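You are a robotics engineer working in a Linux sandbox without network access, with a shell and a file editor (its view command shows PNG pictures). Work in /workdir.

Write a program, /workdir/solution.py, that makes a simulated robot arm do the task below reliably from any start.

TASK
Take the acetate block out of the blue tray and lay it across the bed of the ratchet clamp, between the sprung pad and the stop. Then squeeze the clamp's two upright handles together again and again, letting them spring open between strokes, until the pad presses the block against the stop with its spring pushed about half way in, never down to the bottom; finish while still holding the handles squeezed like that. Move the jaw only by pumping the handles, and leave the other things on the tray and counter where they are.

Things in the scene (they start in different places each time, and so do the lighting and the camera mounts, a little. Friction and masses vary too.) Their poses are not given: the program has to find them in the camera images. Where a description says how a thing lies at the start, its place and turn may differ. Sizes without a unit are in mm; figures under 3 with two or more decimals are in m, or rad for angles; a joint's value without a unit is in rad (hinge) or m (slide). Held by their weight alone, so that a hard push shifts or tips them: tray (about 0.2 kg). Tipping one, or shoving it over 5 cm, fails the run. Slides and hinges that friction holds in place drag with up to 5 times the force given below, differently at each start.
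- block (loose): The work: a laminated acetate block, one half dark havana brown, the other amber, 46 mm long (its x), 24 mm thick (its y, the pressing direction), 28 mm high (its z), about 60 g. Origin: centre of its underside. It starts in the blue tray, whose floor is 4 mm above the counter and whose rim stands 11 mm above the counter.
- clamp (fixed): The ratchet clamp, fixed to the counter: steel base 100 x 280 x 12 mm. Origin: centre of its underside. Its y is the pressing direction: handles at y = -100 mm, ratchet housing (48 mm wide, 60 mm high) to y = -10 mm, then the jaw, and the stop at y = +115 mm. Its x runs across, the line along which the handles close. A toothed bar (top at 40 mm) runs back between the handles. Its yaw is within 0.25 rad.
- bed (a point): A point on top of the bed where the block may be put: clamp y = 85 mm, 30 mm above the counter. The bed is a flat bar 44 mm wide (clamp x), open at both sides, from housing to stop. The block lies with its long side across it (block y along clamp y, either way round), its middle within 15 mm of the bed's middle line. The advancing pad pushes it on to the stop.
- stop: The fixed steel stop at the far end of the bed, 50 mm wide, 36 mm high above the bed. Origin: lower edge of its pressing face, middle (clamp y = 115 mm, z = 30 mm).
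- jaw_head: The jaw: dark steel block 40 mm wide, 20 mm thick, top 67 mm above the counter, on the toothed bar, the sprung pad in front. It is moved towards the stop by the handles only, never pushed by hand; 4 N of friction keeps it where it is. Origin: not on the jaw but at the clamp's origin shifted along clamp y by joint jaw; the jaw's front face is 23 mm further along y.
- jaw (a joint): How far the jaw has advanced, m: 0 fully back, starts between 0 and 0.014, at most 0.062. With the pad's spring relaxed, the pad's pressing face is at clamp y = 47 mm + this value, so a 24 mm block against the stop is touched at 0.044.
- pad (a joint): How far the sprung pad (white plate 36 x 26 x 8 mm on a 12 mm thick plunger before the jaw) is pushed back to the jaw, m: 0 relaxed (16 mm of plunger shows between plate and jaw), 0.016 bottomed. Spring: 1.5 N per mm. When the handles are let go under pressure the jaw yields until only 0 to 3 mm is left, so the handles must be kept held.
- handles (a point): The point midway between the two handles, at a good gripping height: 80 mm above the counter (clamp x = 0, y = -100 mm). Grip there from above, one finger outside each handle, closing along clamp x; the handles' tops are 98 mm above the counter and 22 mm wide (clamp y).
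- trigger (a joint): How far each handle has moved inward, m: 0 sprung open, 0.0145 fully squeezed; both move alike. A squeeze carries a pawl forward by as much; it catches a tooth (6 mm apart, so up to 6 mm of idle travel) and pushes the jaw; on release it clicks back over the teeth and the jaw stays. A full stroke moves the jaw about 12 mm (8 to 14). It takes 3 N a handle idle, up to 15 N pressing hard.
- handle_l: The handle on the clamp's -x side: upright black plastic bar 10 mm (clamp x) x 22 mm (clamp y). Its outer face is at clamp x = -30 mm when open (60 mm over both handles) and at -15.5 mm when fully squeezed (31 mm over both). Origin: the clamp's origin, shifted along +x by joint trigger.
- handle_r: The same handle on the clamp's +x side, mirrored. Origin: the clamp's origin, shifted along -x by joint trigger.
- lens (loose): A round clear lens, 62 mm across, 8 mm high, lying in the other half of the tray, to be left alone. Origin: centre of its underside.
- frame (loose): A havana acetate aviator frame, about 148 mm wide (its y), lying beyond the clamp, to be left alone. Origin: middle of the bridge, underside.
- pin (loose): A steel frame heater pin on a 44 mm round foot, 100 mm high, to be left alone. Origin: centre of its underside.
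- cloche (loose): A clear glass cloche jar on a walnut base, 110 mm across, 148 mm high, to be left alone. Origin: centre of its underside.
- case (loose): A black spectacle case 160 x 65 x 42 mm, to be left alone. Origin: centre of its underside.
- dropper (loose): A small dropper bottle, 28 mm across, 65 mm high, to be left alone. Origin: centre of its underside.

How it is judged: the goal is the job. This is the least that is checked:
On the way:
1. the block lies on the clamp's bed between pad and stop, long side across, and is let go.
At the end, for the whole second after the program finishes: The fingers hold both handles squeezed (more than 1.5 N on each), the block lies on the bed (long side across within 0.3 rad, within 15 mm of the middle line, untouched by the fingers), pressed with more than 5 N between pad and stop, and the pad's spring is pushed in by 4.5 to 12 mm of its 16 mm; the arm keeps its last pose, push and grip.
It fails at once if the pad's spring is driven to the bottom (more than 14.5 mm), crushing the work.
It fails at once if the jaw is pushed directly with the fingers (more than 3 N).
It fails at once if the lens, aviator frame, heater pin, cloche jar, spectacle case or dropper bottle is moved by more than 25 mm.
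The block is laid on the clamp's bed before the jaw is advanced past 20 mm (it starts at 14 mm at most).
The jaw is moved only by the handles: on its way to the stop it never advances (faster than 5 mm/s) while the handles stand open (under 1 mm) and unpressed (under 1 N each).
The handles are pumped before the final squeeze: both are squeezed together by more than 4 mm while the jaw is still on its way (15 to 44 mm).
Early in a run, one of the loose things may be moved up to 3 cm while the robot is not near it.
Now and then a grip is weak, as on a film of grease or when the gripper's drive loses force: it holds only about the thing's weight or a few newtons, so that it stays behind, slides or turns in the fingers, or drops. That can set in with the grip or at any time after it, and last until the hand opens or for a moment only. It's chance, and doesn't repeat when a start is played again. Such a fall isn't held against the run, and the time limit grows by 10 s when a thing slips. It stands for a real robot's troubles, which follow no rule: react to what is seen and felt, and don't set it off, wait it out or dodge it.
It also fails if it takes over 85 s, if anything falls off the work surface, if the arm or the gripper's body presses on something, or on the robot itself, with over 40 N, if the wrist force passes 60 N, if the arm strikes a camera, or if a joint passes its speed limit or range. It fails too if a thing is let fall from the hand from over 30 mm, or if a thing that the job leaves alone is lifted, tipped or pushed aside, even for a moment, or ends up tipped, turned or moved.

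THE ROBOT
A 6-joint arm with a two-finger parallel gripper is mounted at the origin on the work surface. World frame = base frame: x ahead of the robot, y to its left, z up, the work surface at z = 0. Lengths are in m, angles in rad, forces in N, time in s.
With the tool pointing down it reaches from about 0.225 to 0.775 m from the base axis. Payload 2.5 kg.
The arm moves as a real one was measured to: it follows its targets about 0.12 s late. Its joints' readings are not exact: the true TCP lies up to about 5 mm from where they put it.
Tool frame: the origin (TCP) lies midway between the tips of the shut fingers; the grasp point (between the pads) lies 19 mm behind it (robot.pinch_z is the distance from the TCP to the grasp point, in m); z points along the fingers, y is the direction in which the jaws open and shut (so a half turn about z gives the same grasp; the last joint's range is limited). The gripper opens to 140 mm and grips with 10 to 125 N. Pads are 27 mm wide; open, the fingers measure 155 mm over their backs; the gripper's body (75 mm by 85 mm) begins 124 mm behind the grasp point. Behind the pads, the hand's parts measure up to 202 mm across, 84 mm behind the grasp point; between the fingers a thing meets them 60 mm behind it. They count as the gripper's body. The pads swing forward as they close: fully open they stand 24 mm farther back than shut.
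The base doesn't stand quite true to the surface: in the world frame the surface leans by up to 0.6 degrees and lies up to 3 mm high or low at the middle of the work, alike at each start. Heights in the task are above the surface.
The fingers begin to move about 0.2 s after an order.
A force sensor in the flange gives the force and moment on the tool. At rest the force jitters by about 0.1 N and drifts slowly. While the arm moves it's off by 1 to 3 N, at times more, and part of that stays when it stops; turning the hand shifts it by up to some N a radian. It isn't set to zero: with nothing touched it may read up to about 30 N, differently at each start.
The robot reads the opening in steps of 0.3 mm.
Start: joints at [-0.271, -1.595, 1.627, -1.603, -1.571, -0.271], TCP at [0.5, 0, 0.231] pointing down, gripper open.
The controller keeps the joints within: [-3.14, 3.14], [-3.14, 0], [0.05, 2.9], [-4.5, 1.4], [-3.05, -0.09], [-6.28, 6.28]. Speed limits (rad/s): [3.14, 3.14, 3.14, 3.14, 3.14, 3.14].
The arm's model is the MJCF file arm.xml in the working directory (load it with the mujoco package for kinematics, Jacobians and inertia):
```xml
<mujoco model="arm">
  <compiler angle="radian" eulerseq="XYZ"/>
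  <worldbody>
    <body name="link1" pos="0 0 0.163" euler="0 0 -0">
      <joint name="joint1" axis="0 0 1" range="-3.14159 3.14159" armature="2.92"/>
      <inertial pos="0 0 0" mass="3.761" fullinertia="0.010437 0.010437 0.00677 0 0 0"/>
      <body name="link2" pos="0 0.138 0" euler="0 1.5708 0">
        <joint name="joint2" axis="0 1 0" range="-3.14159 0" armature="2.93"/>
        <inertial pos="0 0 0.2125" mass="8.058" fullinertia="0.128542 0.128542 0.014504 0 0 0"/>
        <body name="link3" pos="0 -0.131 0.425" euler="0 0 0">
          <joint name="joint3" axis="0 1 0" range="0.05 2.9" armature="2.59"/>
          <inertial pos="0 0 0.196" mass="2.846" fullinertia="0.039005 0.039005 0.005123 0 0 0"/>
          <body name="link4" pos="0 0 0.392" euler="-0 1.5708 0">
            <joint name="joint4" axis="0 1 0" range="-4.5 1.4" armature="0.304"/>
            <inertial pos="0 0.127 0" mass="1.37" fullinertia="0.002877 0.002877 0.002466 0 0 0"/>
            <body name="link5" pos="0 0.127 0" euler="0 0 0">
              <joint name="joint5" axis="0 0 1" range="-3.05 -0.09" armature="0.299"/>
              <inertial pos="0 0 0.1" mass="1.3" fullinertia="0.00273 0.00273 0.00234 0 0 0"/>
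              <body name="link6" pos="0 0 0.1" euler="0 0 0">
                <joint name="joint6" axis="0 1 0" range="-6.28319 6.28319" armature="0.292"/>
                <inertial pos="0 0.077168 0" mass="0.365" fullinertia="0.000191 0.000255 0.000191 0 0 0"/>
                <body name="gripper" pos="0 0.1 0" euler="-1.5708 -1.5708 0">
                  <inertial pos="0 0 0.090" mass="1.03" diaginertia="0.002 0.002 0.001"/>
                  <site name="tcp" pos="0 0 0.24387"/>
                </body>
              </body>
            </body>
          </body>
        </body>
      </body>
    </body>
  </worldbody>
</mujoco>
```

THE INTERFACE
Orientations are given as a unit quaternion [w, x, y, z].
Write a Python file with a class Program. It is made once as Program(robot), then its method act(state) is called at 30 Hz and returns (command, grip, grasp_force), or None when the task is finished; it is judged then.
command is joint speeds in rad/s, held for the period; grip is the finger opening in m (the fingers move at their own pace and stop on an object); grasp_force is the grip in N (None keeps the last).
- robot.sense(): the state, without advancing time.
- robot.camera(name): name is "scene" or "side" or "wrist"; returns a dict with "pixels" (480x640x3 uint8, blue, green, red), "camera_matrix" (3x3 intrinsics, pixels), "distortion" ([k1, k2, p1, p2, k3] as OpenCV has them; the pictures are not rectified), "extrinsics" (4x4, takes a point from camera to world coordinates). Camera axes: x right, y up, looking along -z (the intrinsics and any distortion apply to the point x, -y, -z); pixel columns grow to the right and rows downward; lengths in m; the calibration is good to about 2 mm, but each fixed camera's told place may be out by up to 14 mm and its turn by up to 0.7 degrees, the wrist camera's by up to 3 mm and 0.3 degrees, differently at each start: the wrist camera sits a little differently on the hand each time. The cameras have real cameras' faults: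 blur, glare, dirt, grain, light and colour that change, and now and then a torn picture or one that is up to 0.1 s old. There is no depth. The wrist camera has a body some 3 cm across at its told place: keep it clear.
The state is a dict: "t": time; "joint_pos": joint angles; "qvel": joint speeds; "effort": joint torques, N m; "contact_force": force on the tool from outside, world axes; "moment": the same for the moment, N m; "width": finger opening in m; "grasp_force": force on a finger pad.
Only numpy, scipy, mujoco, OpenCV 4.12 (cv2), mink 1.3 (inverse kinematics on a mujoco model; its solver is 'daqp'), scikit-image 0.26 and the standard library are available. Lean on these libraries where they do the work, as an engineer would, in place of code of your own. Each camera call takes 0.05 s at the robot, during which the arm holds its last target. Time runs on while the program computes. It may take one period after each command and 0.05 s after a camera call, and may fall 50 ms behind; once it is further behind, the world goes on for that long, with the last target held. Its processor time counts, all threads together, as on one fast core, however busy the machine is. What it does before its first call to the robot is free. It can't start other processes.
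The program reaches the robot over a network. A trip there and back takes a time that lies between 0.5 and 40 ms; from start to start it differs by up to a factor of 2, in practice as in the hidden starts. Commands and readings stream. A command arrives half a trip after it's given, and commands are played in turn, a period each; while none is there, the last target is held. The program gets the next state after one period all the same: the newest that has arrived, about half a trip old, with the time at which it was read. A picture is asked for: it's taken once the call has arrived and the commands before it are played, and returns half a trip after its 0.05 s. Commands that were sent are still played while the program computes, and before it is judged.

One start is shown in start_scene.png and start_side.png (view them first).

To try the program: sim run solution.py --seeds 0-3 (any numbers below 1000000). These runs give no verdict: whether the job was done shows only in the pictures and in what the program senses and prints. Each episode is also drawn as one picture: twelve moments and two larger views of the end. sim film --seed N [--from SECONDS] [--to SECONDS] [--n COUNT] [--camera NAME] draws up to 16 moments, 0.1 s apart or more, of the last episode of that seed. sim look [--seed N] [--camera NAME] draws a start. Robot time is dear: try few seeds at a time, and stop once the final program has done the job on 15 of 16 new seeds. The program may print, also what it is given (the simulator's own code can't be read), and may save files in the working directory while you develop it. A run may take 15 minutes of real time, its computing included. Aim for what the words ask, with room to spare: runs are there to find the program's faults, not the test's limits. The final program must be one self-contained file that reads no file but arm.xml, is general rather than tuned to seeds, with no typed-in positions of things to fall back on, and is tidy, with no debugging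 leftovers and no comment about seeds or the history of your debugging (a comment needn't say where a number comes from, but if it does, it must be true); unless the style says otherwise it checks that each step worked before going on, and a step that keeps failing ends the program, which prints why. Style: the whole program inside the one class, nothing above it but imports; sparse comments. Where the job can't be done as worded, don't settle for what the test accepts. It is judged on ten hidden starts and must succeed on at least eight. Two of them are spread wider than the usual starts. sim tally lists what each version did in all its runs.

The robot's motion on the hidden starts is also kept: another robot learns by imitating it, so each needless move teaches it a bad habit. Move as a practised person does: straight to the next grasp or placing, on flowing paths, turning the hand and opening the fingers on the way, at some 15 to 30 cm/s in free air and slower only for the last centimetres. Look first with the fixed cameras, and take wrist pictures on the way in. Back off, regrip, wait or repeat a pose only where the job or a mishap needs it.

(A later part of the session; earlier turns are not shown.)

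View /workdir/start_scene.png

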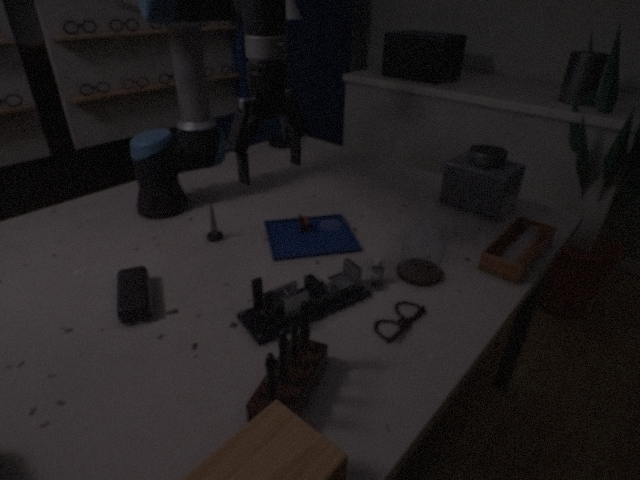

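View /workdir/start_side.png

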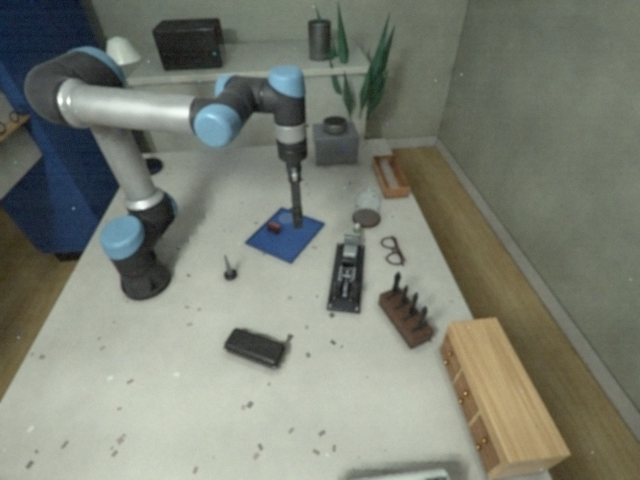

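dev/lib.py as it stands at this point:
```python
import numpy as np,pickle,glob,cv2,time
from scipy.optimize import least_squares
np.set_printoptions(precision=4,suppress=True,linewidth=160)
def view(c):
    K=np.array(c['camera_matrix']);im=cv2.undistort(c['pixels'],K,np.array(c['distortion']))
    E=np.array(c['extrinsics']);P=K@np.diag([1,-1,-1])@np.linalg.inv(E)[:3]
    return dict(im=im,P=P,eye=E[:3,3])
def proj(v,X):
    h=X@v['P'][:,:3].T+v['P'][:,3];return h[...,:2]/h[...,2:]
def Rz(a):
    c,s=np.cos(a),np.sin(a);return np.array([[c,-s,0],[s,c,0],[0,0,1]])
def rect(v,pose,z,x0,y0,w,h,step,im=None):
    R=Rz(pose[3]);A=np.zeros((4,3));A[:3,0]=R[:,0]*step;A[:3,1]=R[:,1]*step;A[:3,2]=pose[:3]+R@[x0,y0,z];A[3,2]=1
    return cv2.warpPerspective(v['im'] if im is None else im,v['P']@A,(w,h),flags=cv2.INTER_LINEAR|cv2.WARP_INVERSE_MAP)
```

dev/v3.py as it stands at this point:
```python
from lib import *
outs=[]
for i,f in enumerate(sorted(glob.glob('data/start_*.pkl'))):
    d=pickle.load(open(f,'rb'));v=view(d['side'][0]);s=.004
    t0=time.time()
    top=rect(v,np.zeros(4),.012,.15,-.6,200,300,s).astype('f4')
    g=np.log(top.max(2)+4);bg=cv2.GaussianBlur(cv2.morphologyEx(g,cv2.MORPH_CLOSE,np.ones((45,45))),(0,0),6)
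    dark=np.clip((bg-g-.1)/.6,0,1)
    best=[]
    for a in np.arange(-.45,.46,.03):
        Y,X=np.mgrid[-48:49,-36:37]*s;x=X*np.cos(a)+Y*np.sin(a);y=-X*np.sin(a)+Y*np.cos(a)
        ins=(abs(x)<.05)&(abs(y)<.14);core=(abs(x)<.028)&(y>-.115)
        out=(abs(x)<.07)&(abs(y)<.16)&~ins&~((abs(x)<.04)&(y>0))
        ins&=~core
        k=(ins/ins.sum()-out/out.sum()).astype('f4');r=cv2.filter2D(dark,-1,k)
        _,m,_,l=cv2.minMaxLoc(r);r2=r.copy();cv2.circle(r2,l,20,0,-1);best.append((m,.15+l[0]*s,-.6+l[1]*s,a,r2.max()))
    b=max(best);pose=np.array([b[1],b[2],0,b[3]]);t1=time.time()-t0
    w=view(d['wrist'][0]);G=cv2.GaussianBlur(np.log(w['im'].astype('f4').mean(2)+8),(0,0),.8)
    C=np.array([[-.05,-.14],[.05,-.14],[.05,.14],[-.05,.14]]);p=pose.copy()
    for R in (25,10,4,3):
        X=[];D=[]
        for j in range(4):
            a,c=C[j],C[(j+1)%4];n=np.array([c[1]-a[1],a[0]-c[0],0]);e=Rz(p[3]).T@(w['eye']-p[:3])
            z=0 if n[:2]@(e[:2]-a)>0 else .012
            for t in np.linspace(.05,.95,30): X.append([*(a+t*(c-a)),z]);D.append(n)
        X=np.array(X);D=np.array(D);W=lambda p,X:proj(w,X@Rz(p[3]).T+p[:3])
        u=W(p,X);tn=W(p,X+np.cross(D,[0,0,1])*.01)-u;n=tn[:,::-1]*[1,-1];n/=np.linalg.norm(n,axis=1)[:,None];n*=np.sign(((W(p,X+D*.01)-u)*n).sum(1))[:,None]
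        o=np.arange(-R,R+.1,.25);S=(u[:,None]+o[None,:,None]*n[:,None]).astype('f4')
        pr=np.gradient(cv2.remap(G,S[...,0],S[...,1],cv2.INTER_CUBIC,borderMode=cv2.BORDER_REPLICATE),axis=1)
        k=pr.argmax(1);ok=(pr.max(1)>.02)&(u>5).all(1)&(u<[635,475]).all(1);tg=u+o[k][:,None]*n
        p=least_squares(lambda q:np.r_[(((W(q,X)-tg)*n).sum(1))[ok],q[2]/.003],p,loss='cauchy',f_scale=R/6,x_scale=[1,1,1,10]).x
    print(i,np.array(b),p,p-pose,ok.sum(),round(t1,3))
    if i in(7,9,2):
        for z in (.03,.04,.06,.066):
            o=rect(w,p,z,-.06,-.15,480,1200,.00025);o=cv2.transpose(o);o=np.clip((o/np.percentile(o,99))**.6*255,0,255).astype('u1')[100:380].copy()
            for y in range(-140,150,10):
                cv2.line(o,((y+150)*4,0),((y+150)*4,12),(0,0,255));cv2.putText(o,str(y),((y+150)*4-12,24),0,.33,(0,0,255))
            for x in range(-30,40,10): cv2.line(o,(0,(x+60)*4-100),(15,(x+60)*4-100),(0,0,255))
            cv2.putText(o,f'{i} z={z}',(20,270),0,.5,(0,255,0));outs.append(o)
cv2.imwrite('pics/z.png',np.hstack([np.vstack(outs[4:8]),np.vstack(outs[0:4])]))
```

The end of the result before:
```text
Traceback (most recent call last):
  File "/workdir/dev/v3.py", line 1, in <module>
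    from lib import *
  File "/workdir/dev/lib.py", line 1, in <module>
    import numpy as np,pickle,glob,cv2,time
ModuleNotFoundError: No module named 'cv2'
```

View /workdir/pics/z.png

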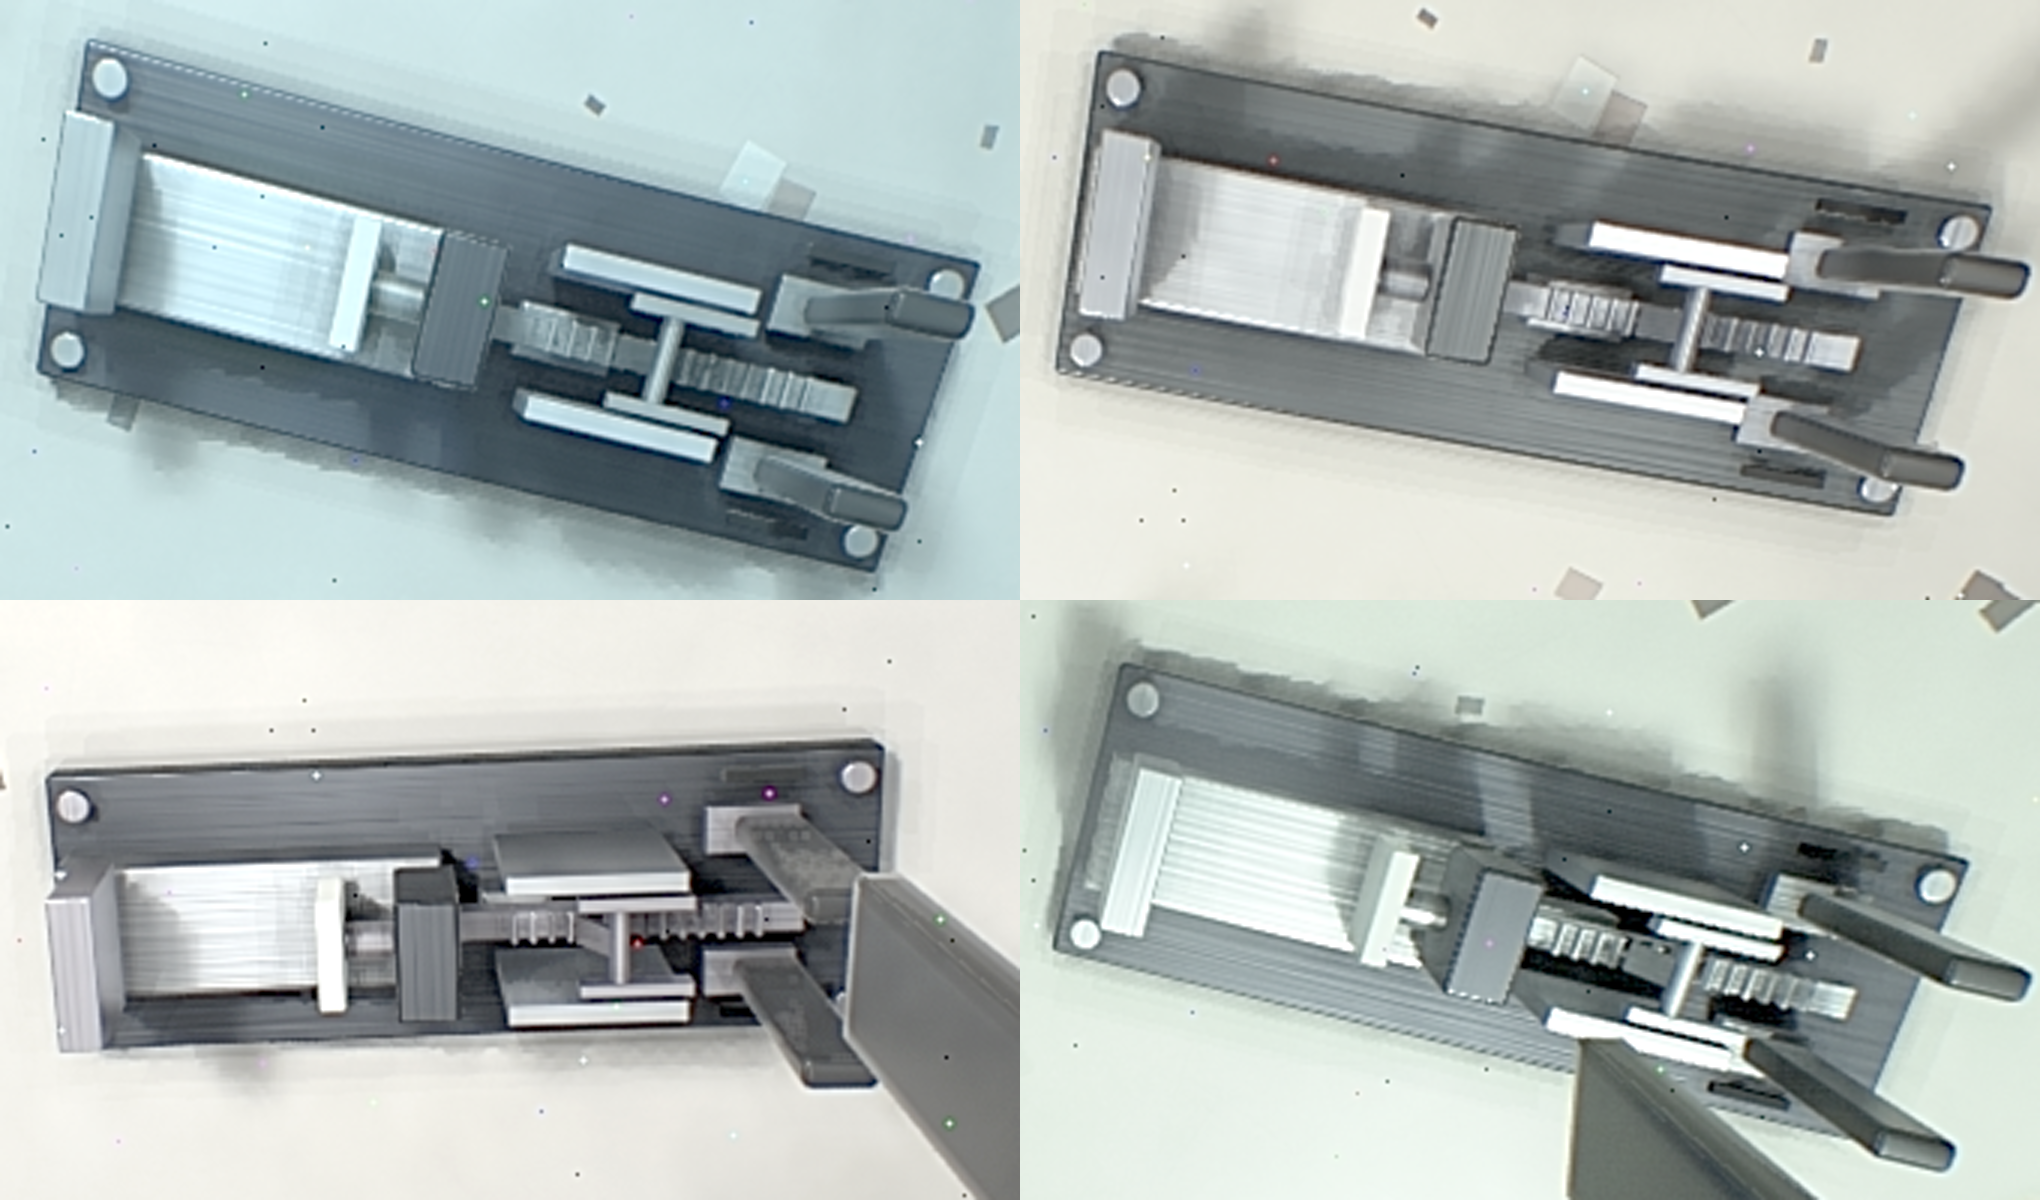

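```bash
cd /workdir; python dev/v3.py
```

View /workdir/pics/z.png

```text
0 [ 0.6057  0.474  -0.208  -0.21    0.4191] [ 0.4622 -0.2036 -0.003  -0.2081] [-0.0118  0.0044 -0.003   0.0019] 81 0.108
1 [ 0.8079  0.686  -0.06   -0.06    0.4856] [ 0.6898 -0.042  -0.0199 -0.0627] [ 0.0038  0.018  -0.0199 -0.0027] 57 0.097
2 [ 0.7904  0.43   -0.052   0.03    0.5383] [ 0.4179 -0.0348 -0.018   0.0465] [-0.0121  0.0172 -0.018   0.0165] 95 0.094
3 [ 0.8156  0.634  -0.116  -0.      0.4938] [ 0.6415 -0.0994 -0.001   0.008 ] [ 0.0075  0.0166 -0.001   0.008 ] 89 0.1
4 [ 0.4998  0.462  -0.18   -0.03    0.4468] [ 0.4695 -0.1697 -0.0079 -0.0457] [ 0.0075  0.0103 -0.0079 -0.0157] 92 0.096
5 [ 0.7698  0.638  -0.204  -0.21    0.4743] [ 0.6584 -0.2041 -0.111  -0.2056] [ 0.0204 -0.0001 -0.111   0.0044] 78 0.099
6 [ 0.7895  0.498  -0.032  -0.06    0.4764] [ 0.4893 -0.0445 -0.0223 -0.062 ] [-0.0087 -0.0125 -0.0223 -0.002 ] 98 0.099
7 [ 0.8082  0.562  -0.032  -0.24    0.5267] [ 0.5774 -0.0347 -0.0194 -0.2363] [ 0.0154 -0.0027 -0.0194  0.0037] 107 0.1
8 [ 0.7727  0.438  -0.188   0.18    0.5131] [ 0.434  -0.1672 -0.0096  0.147 ] [-0.004   0.0208 -0.0096 -0.033 ] 88 0.099
9 [ 0.7222  0.554  -0.076  -0.15    0.4912] [ 0.5575 -0.0812 -0.0027 -0.1761] [ 0.0035 -0.0052 -0.0027 -0.0261] 113 0.099
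10 [ 0.5978  0.518  -0.196   0.15    0.3783] [ 0.5276 -0.1886 -0.0003  0.1345] [ 0.0096  0.0074 -0.0003 -0.0155] 84 0.089
11 [ 0.6856  0.478  -0.136  -0.21    0.439 ] [ 0.4742 -0.1299 -0.0012 -0.2403] [-0.0038  0.0061 -0.0012 -0.0303] 105 0.09
```

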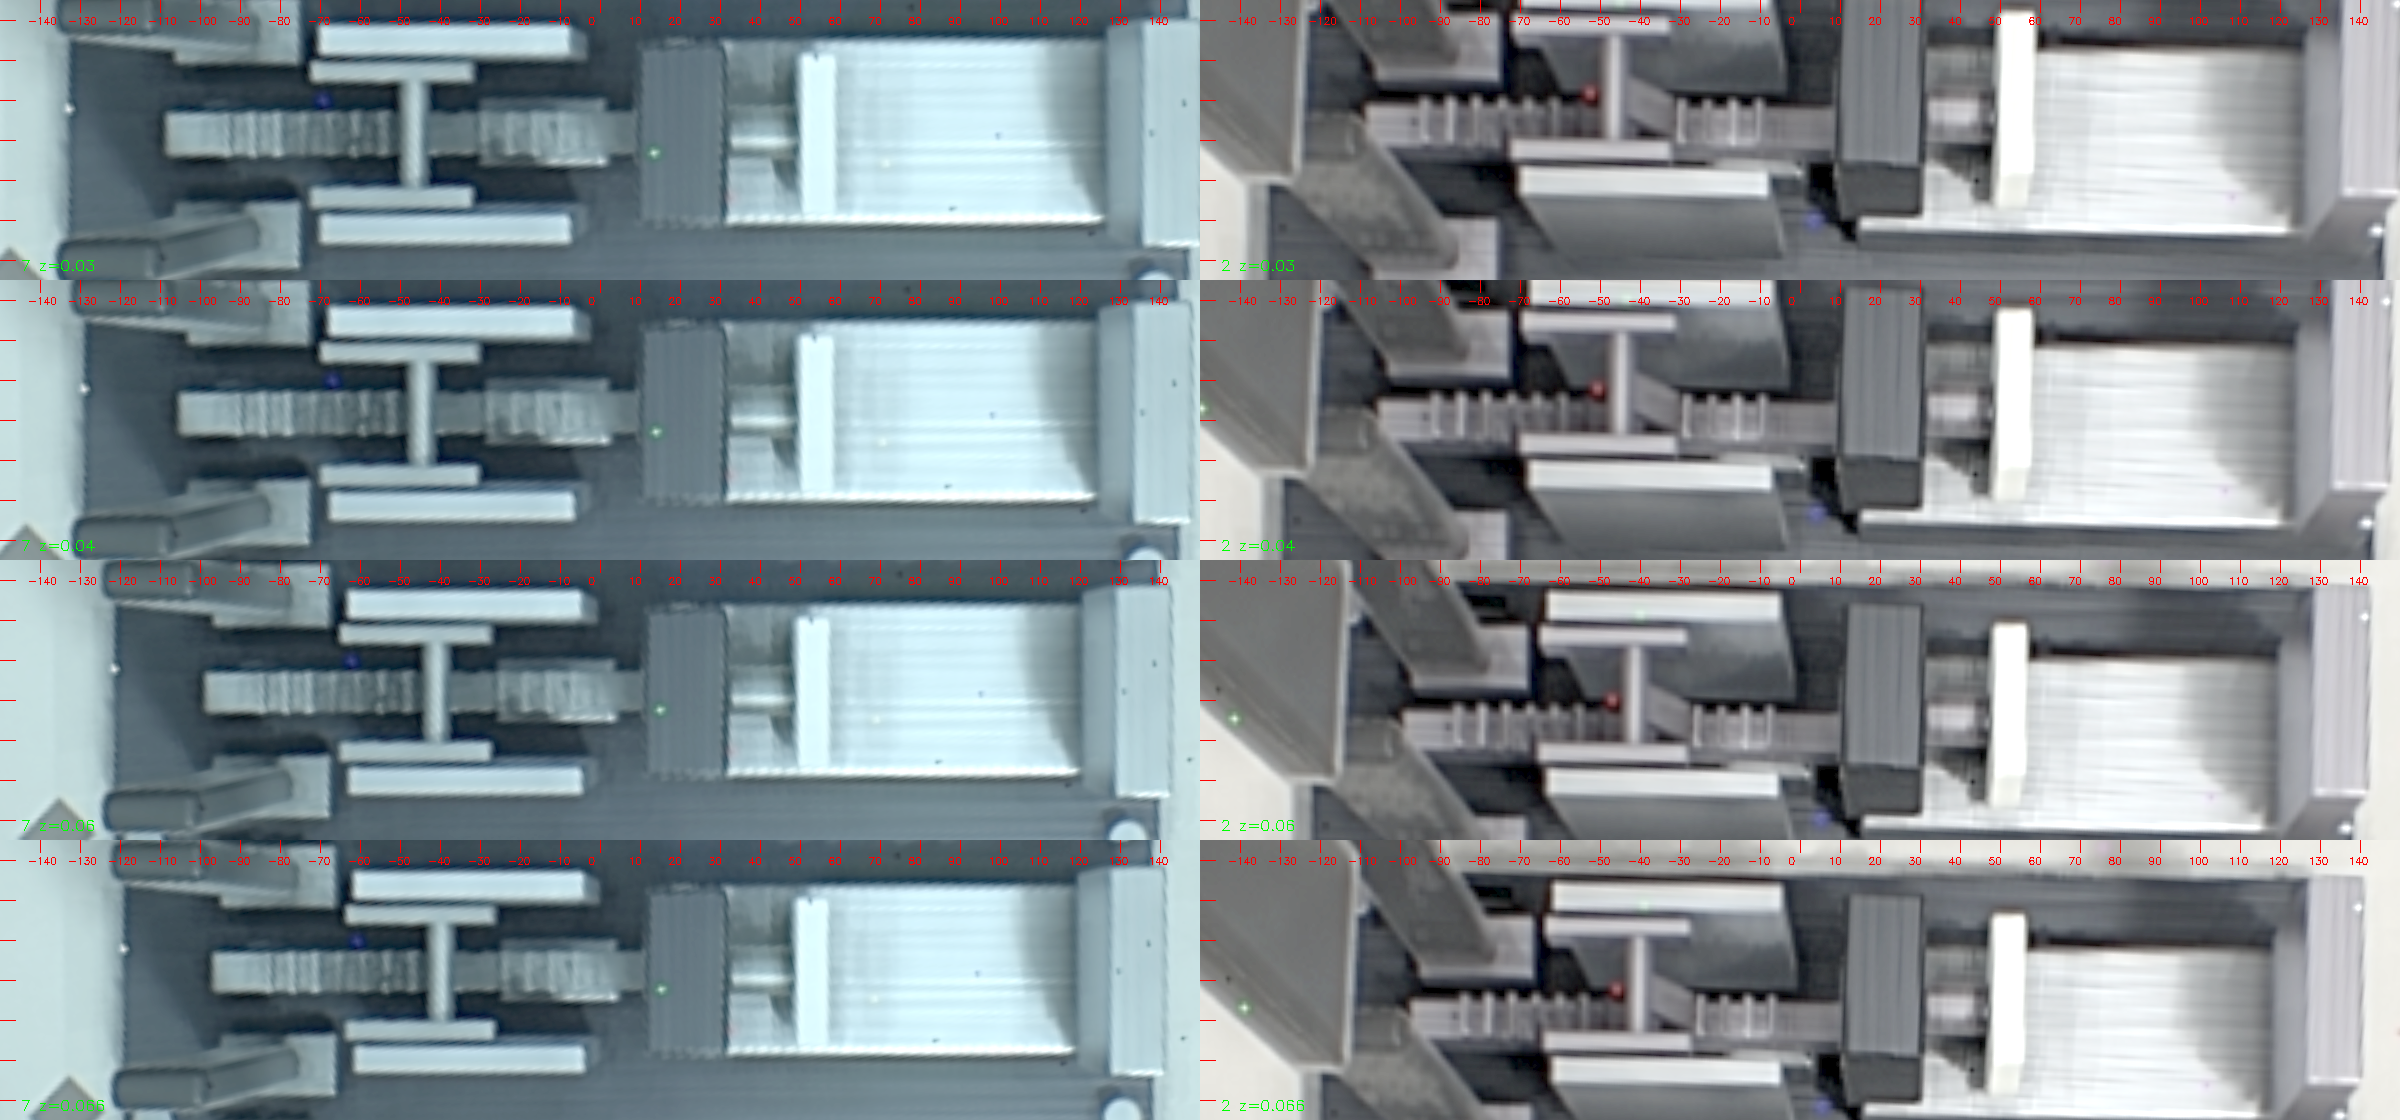

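```bash
cd /workdir; sed -i 's/if i in(7,9,2)/if i in(9,11)/; s/(.03,.04,.06,.066)/(.012,.03,.04,.06,.066)/; s/\[100:380\]/[40:440]/; s/(x+60)\*4-100/(x+60)*4-40/g; s/range(-30,40,10)/range(-50,60,10)/; s/np.vstack(outs\[4:8\]),np.vstack(outs\[0:4\])/np.vstack(outs[:5]),np.vstack(outs[5:])/' dev/v3.py; python dev/v3.py >/dev/null
```

View /workdir/pics/z.png

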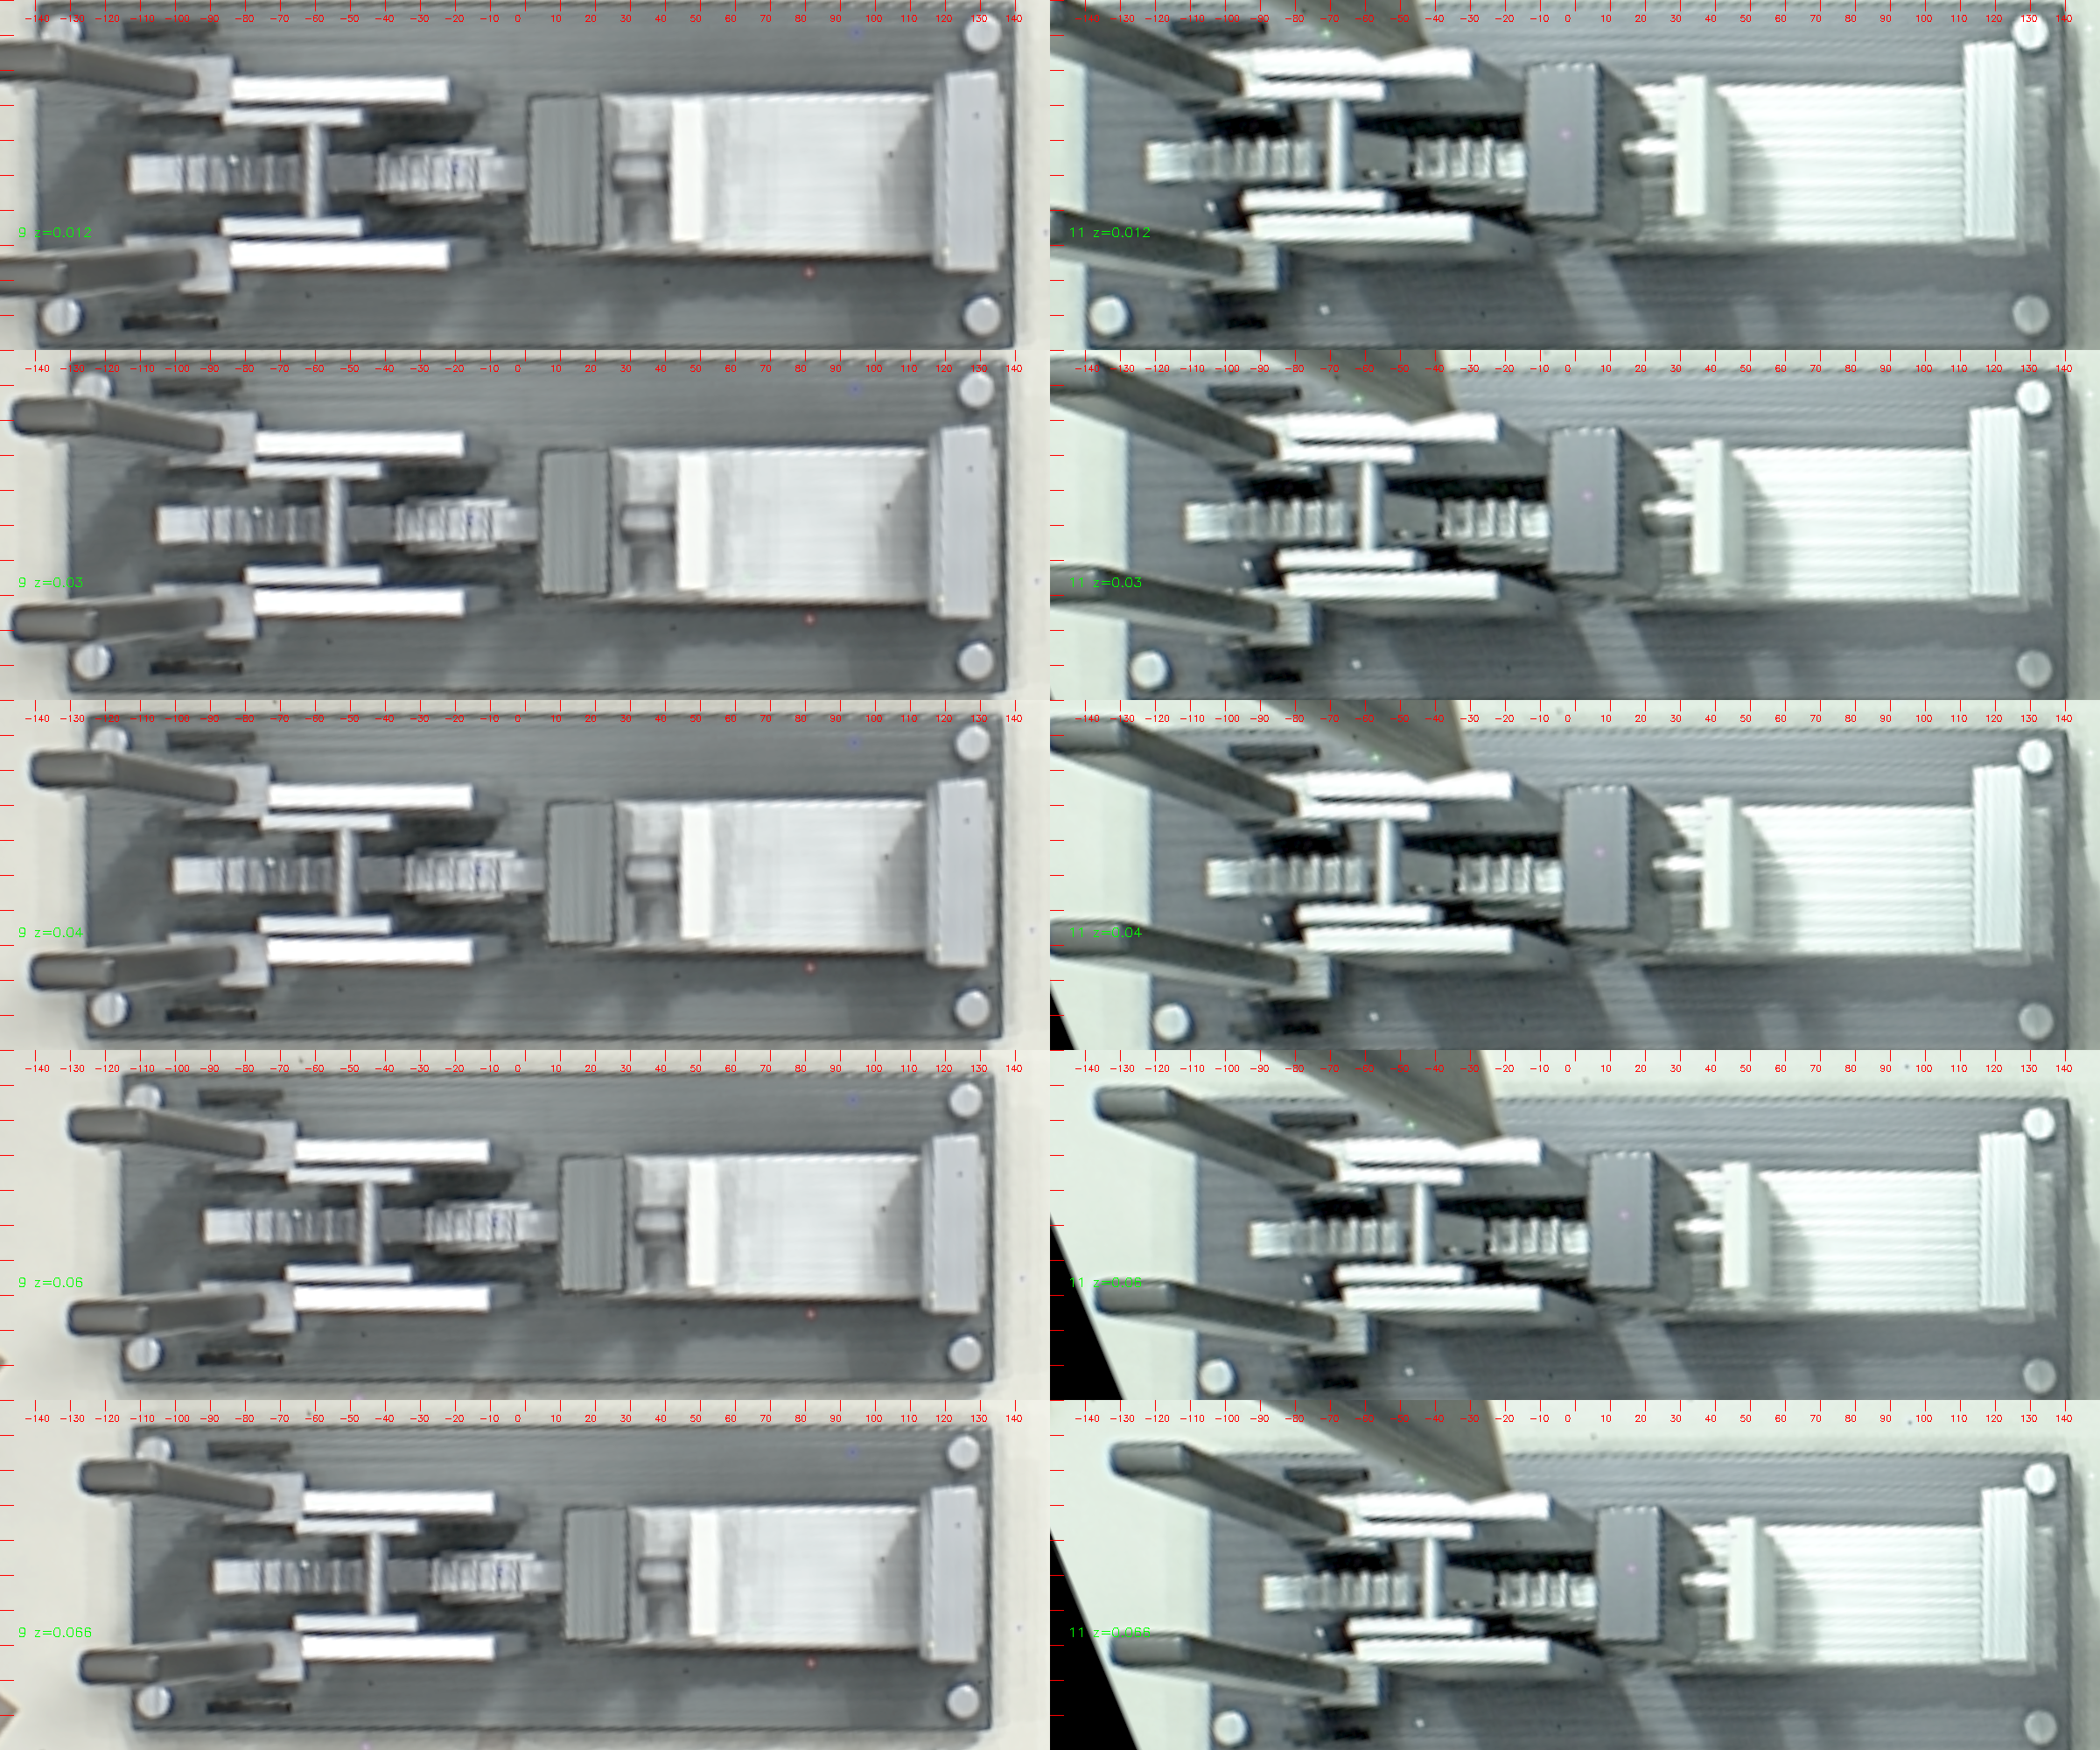

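```bash
cd /workdir; cat > dev/v4.py <<'E'
from lib import *
rows=[]
for i,f in enumerate(sorted(glob.glob('data/start_*.pkl'))):
    d=pickle.load(open(f,'rb'));s=.003;r=[];res=[]
    for n in('scene','side'):
        v=view(d[n][0]);im=cv2.GaussianBlur(v['im'].astype('f4'),(0,0),1.)
        top=rect(v,np.zeros(4),.016,.2,-.5,220,400,s,im)
        L=np.log(top/np.median(top.reshape(-1,3),0)+.05);red=L[...,2]-L[...,0]
        m=(cv2.GaussianBlur(red,(0,0),1.5)<-.3).astype('u1');m=cv2.morphologyEx(m,cv2.MORPH_OPEN,np.ones((5,5)))
        k,lab,st,_=cv2.connectedComponentsWithStats(cv2.morphologyEx(m,cv2.MORPH_CLOSE,np.ones((15,15))));j=1+st[1:,4].argmax()
        hull=cv2.convexHull(cv2.findNonZero((lab==j).astype('u1')));M=cv2.fillConvexPoly(np.zeros_like(m),hull,1);M=cv2.erode(M,np.ones((11,11)))
        R=cv2.GaussianBlur(red,(0,0),2.5);_,mx,_,l=cv2.minMaxLoc(R,M)
        p=np.array([.2+l[0]*s,-.5+l[1]*s,.016]);res.append(np.r_[p[:2],mx,np.median(red[M>0]),st[j,4]*s*s]);
        u=proj(v,p);c=cv2.getRectSubPix(v['im'],(40,40),tuple(u));r.append(cv2.resize(np.clip(c/np.percentile(c,98)*200,0,255).astype('u1'),(240,240)))
    w=view(d['wrist'][0]);u=proj(w,np.r_[res[0][:2],.016]);c=cv2.getRectSubPix(w['im'],(120,120),tuple(u));r.append(cv2.resize(c,(240,240)))
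    print(i,*res);rows.append(np.hstack(r))
cv2.imwrite('pics/z.png',np.hstack([np.vstack(rows[:6]),np.vstack(rows[6:])]))
E
python dev/v4.py
```

View /workdir/pics/z.png

```text
Traceback (most recent call last):
  File "/workdir/dev/v4.py", line 10, in <module>
    k,lab,st,_=cv2.connectedComponentsWithStats(cv2.morphologyEx(m,cv2.MORPH_CLOSE,np.ones((15,15))));j=1+st[1:,4].argmax()
                                                                                                          ~~~~~~~~~~~~~~~^^
ValueError: attempt to get argmax of an empty sequence
```

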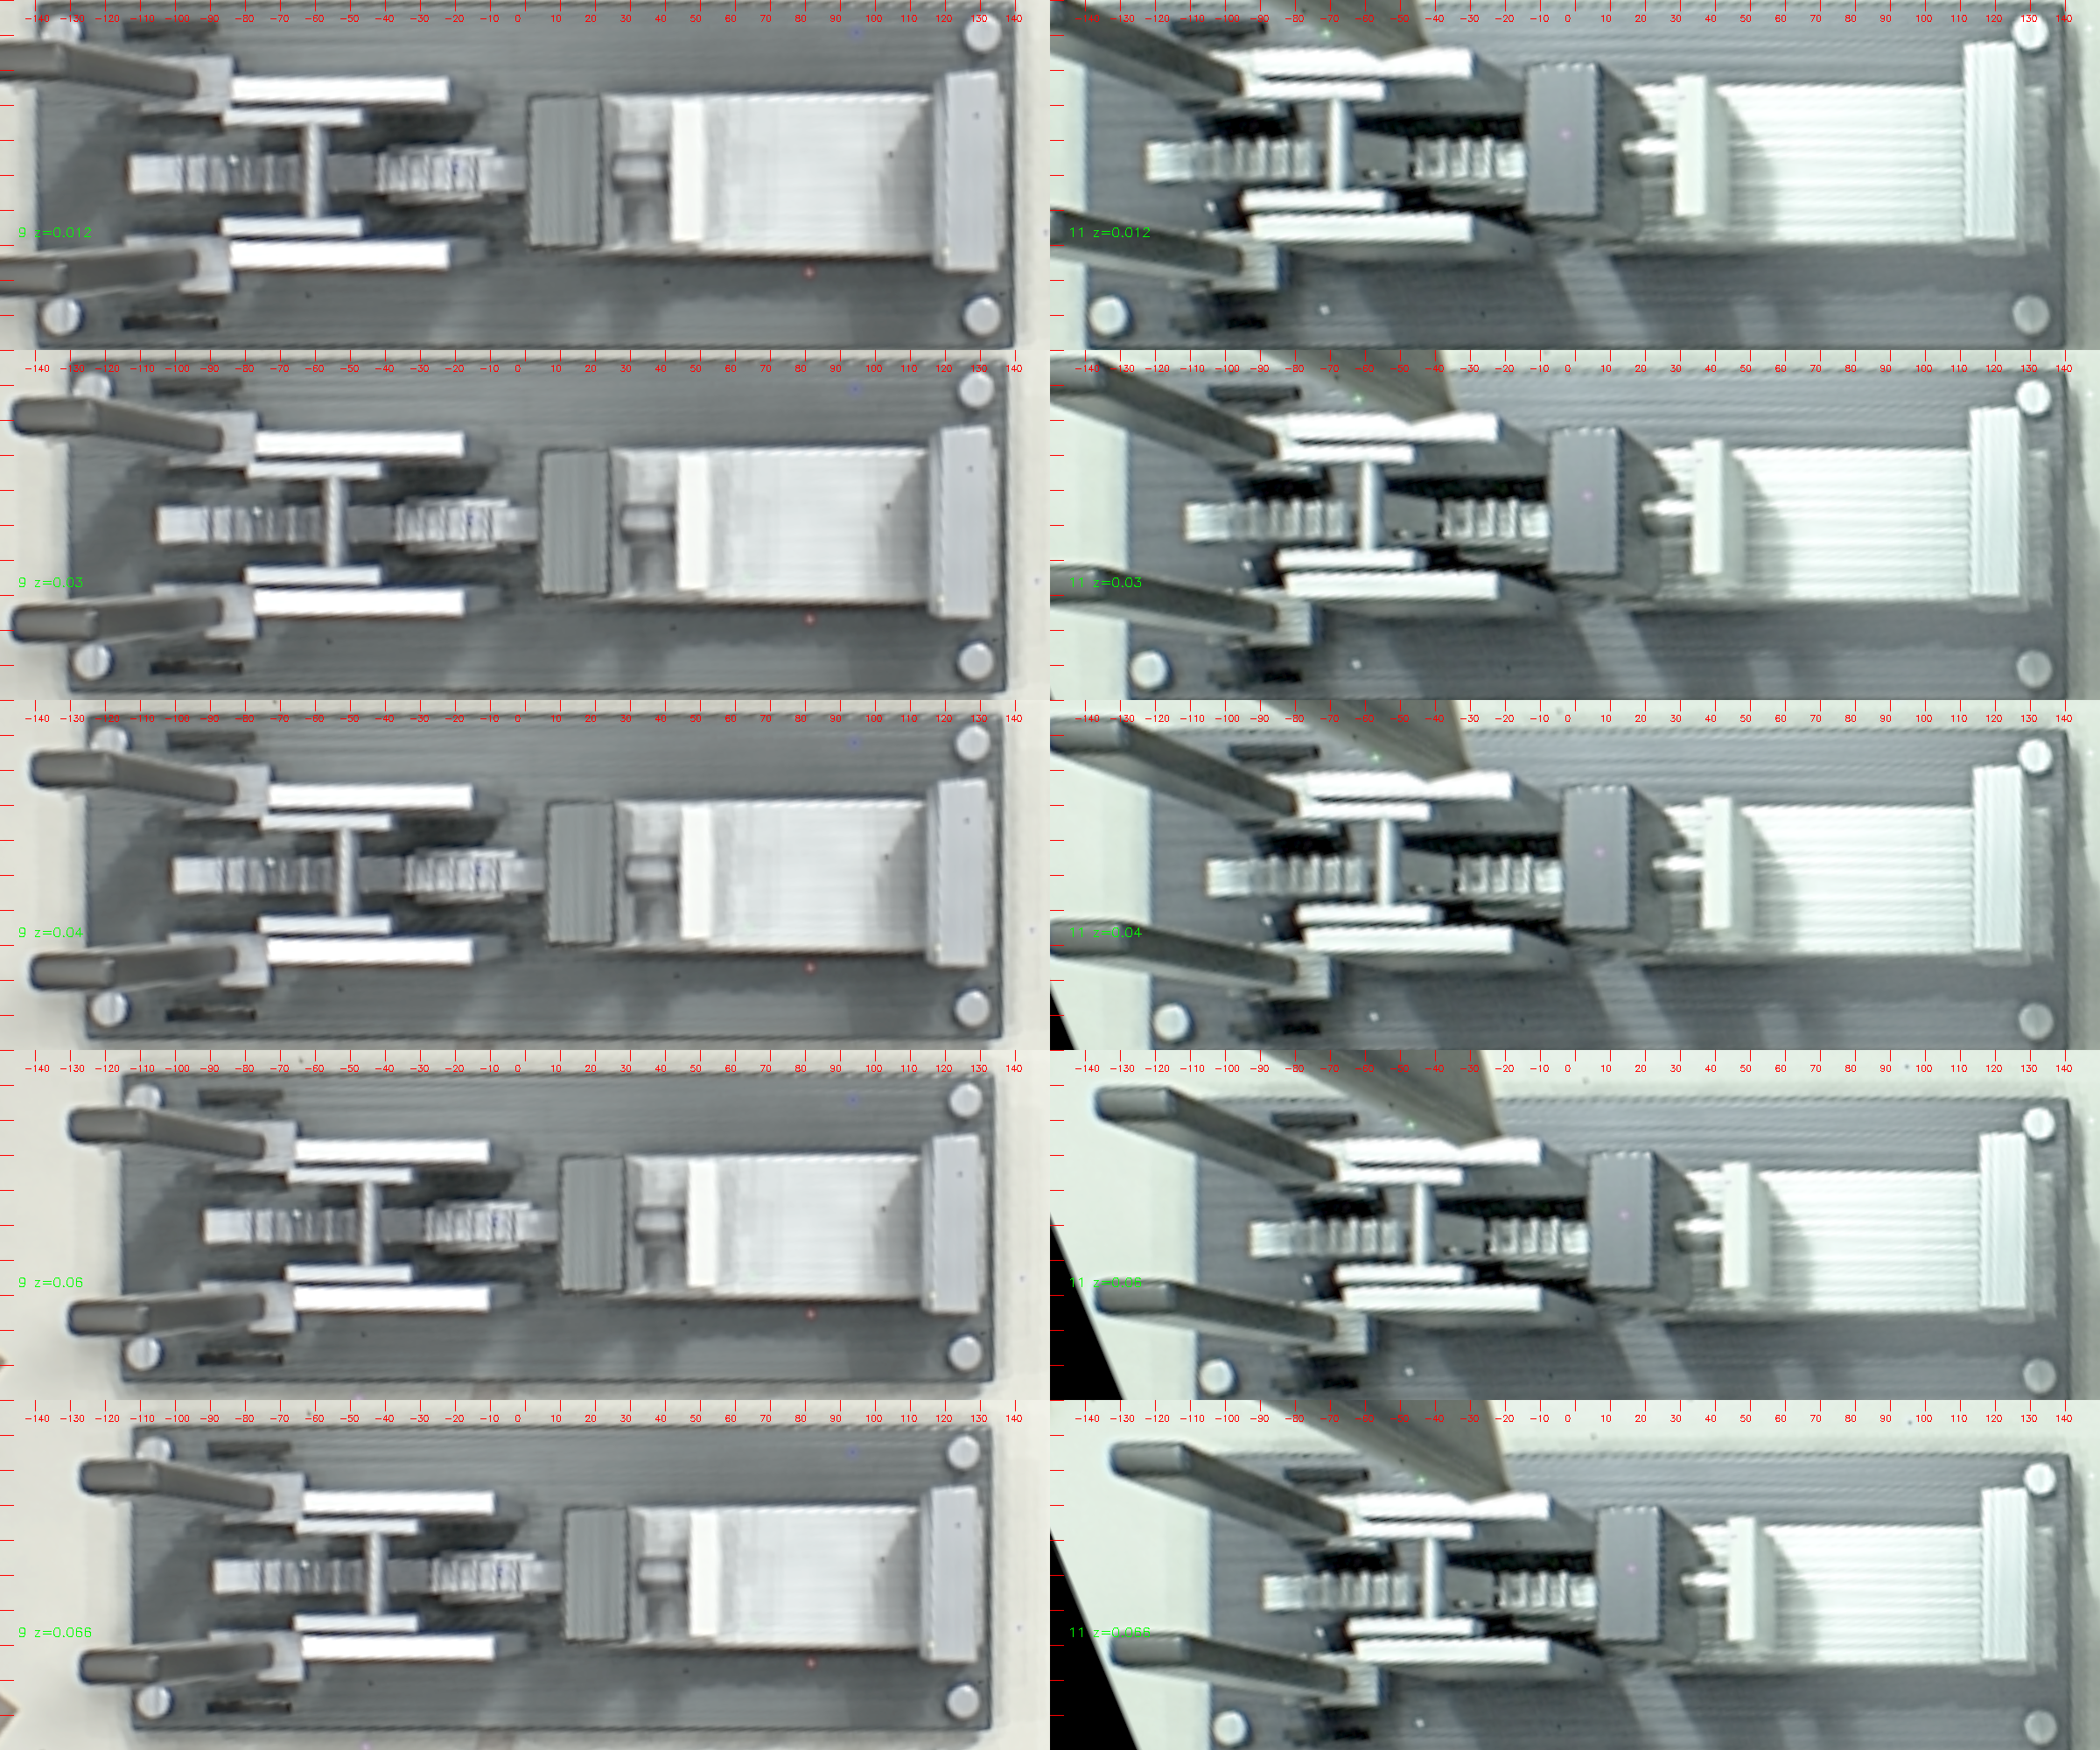

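```bash
cd /workdir; sed -i "s/m=(cv2.GaussianBlur(red,(0,0),1.5)<-.3)/m=(cv2.GaussianBlur(red,(0,0),1.5)<.5*cv2.blur(red,(31,31)).min())/" dev/v4.py; python dev/v4.py && cp pics/z.png pics/z4.png
```

View /workdir/pics/z4.png

```text
0 [ 0.602   0.22    0.5118 -0.4706  0.0403] [ 0.617   0.232   0.0187 -0.1912  0.0419]
1 [ 0.476   0.349   0.0808 -0.4801  0.0437] [ 0.485   0.334   0.2216 -0.7219  0.0378]
2 [ 0.56    0.316   0.6909 -0.517   0.0373] [ 0.545   0.31    0.2378 -0.63    0.0328]
3 [ 0.602   0.403   0.0045 -0.3142  0.0476] [ 0.62    0.364  -0.0215 -0.6375  0.0405]
4 [ 0.416   0.208   0.0367 -0.5248  0.0409] [ 0.419   0.22    0.0307 -0.3584  0.0426]
5 [ 0.464   0.235   0.1685 -0.8235  0.0445] [ 0.485   0.22    0.2044 -0.6602  0.0368]
6 [ 0.566   0.391   0.3593 -0.673   0.0376] [ 0.584   0.397   0.2375 -0.751   0.0393]
7 [ 0.5     0.373   0.2296 -0.8637  0.0433] [ 0.5     0.304  -0.0565 -0.6033  0.0393]
8 [ 0.527   0.247   0.229  -0.8383  0.0393] [ 0.497   0.241  -0.0578 -0.5591  0.0375]
9 [ 0.539   0.298   0.1304 -0.4778  0.0442] [ 0.533   0.31   -0.0064 -0.6171  0.0447]
10 [ 0.497   0.334   0.0458 -0.3498  0.0438] [ 0.494   0.343  -0.0673 -0.3897  0.043 ]
11 [ 0.485   0.172   0.2434 -0.9781  0.0417] [ 0.5     0.19    0.0214 -0.572   0.0412]
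```

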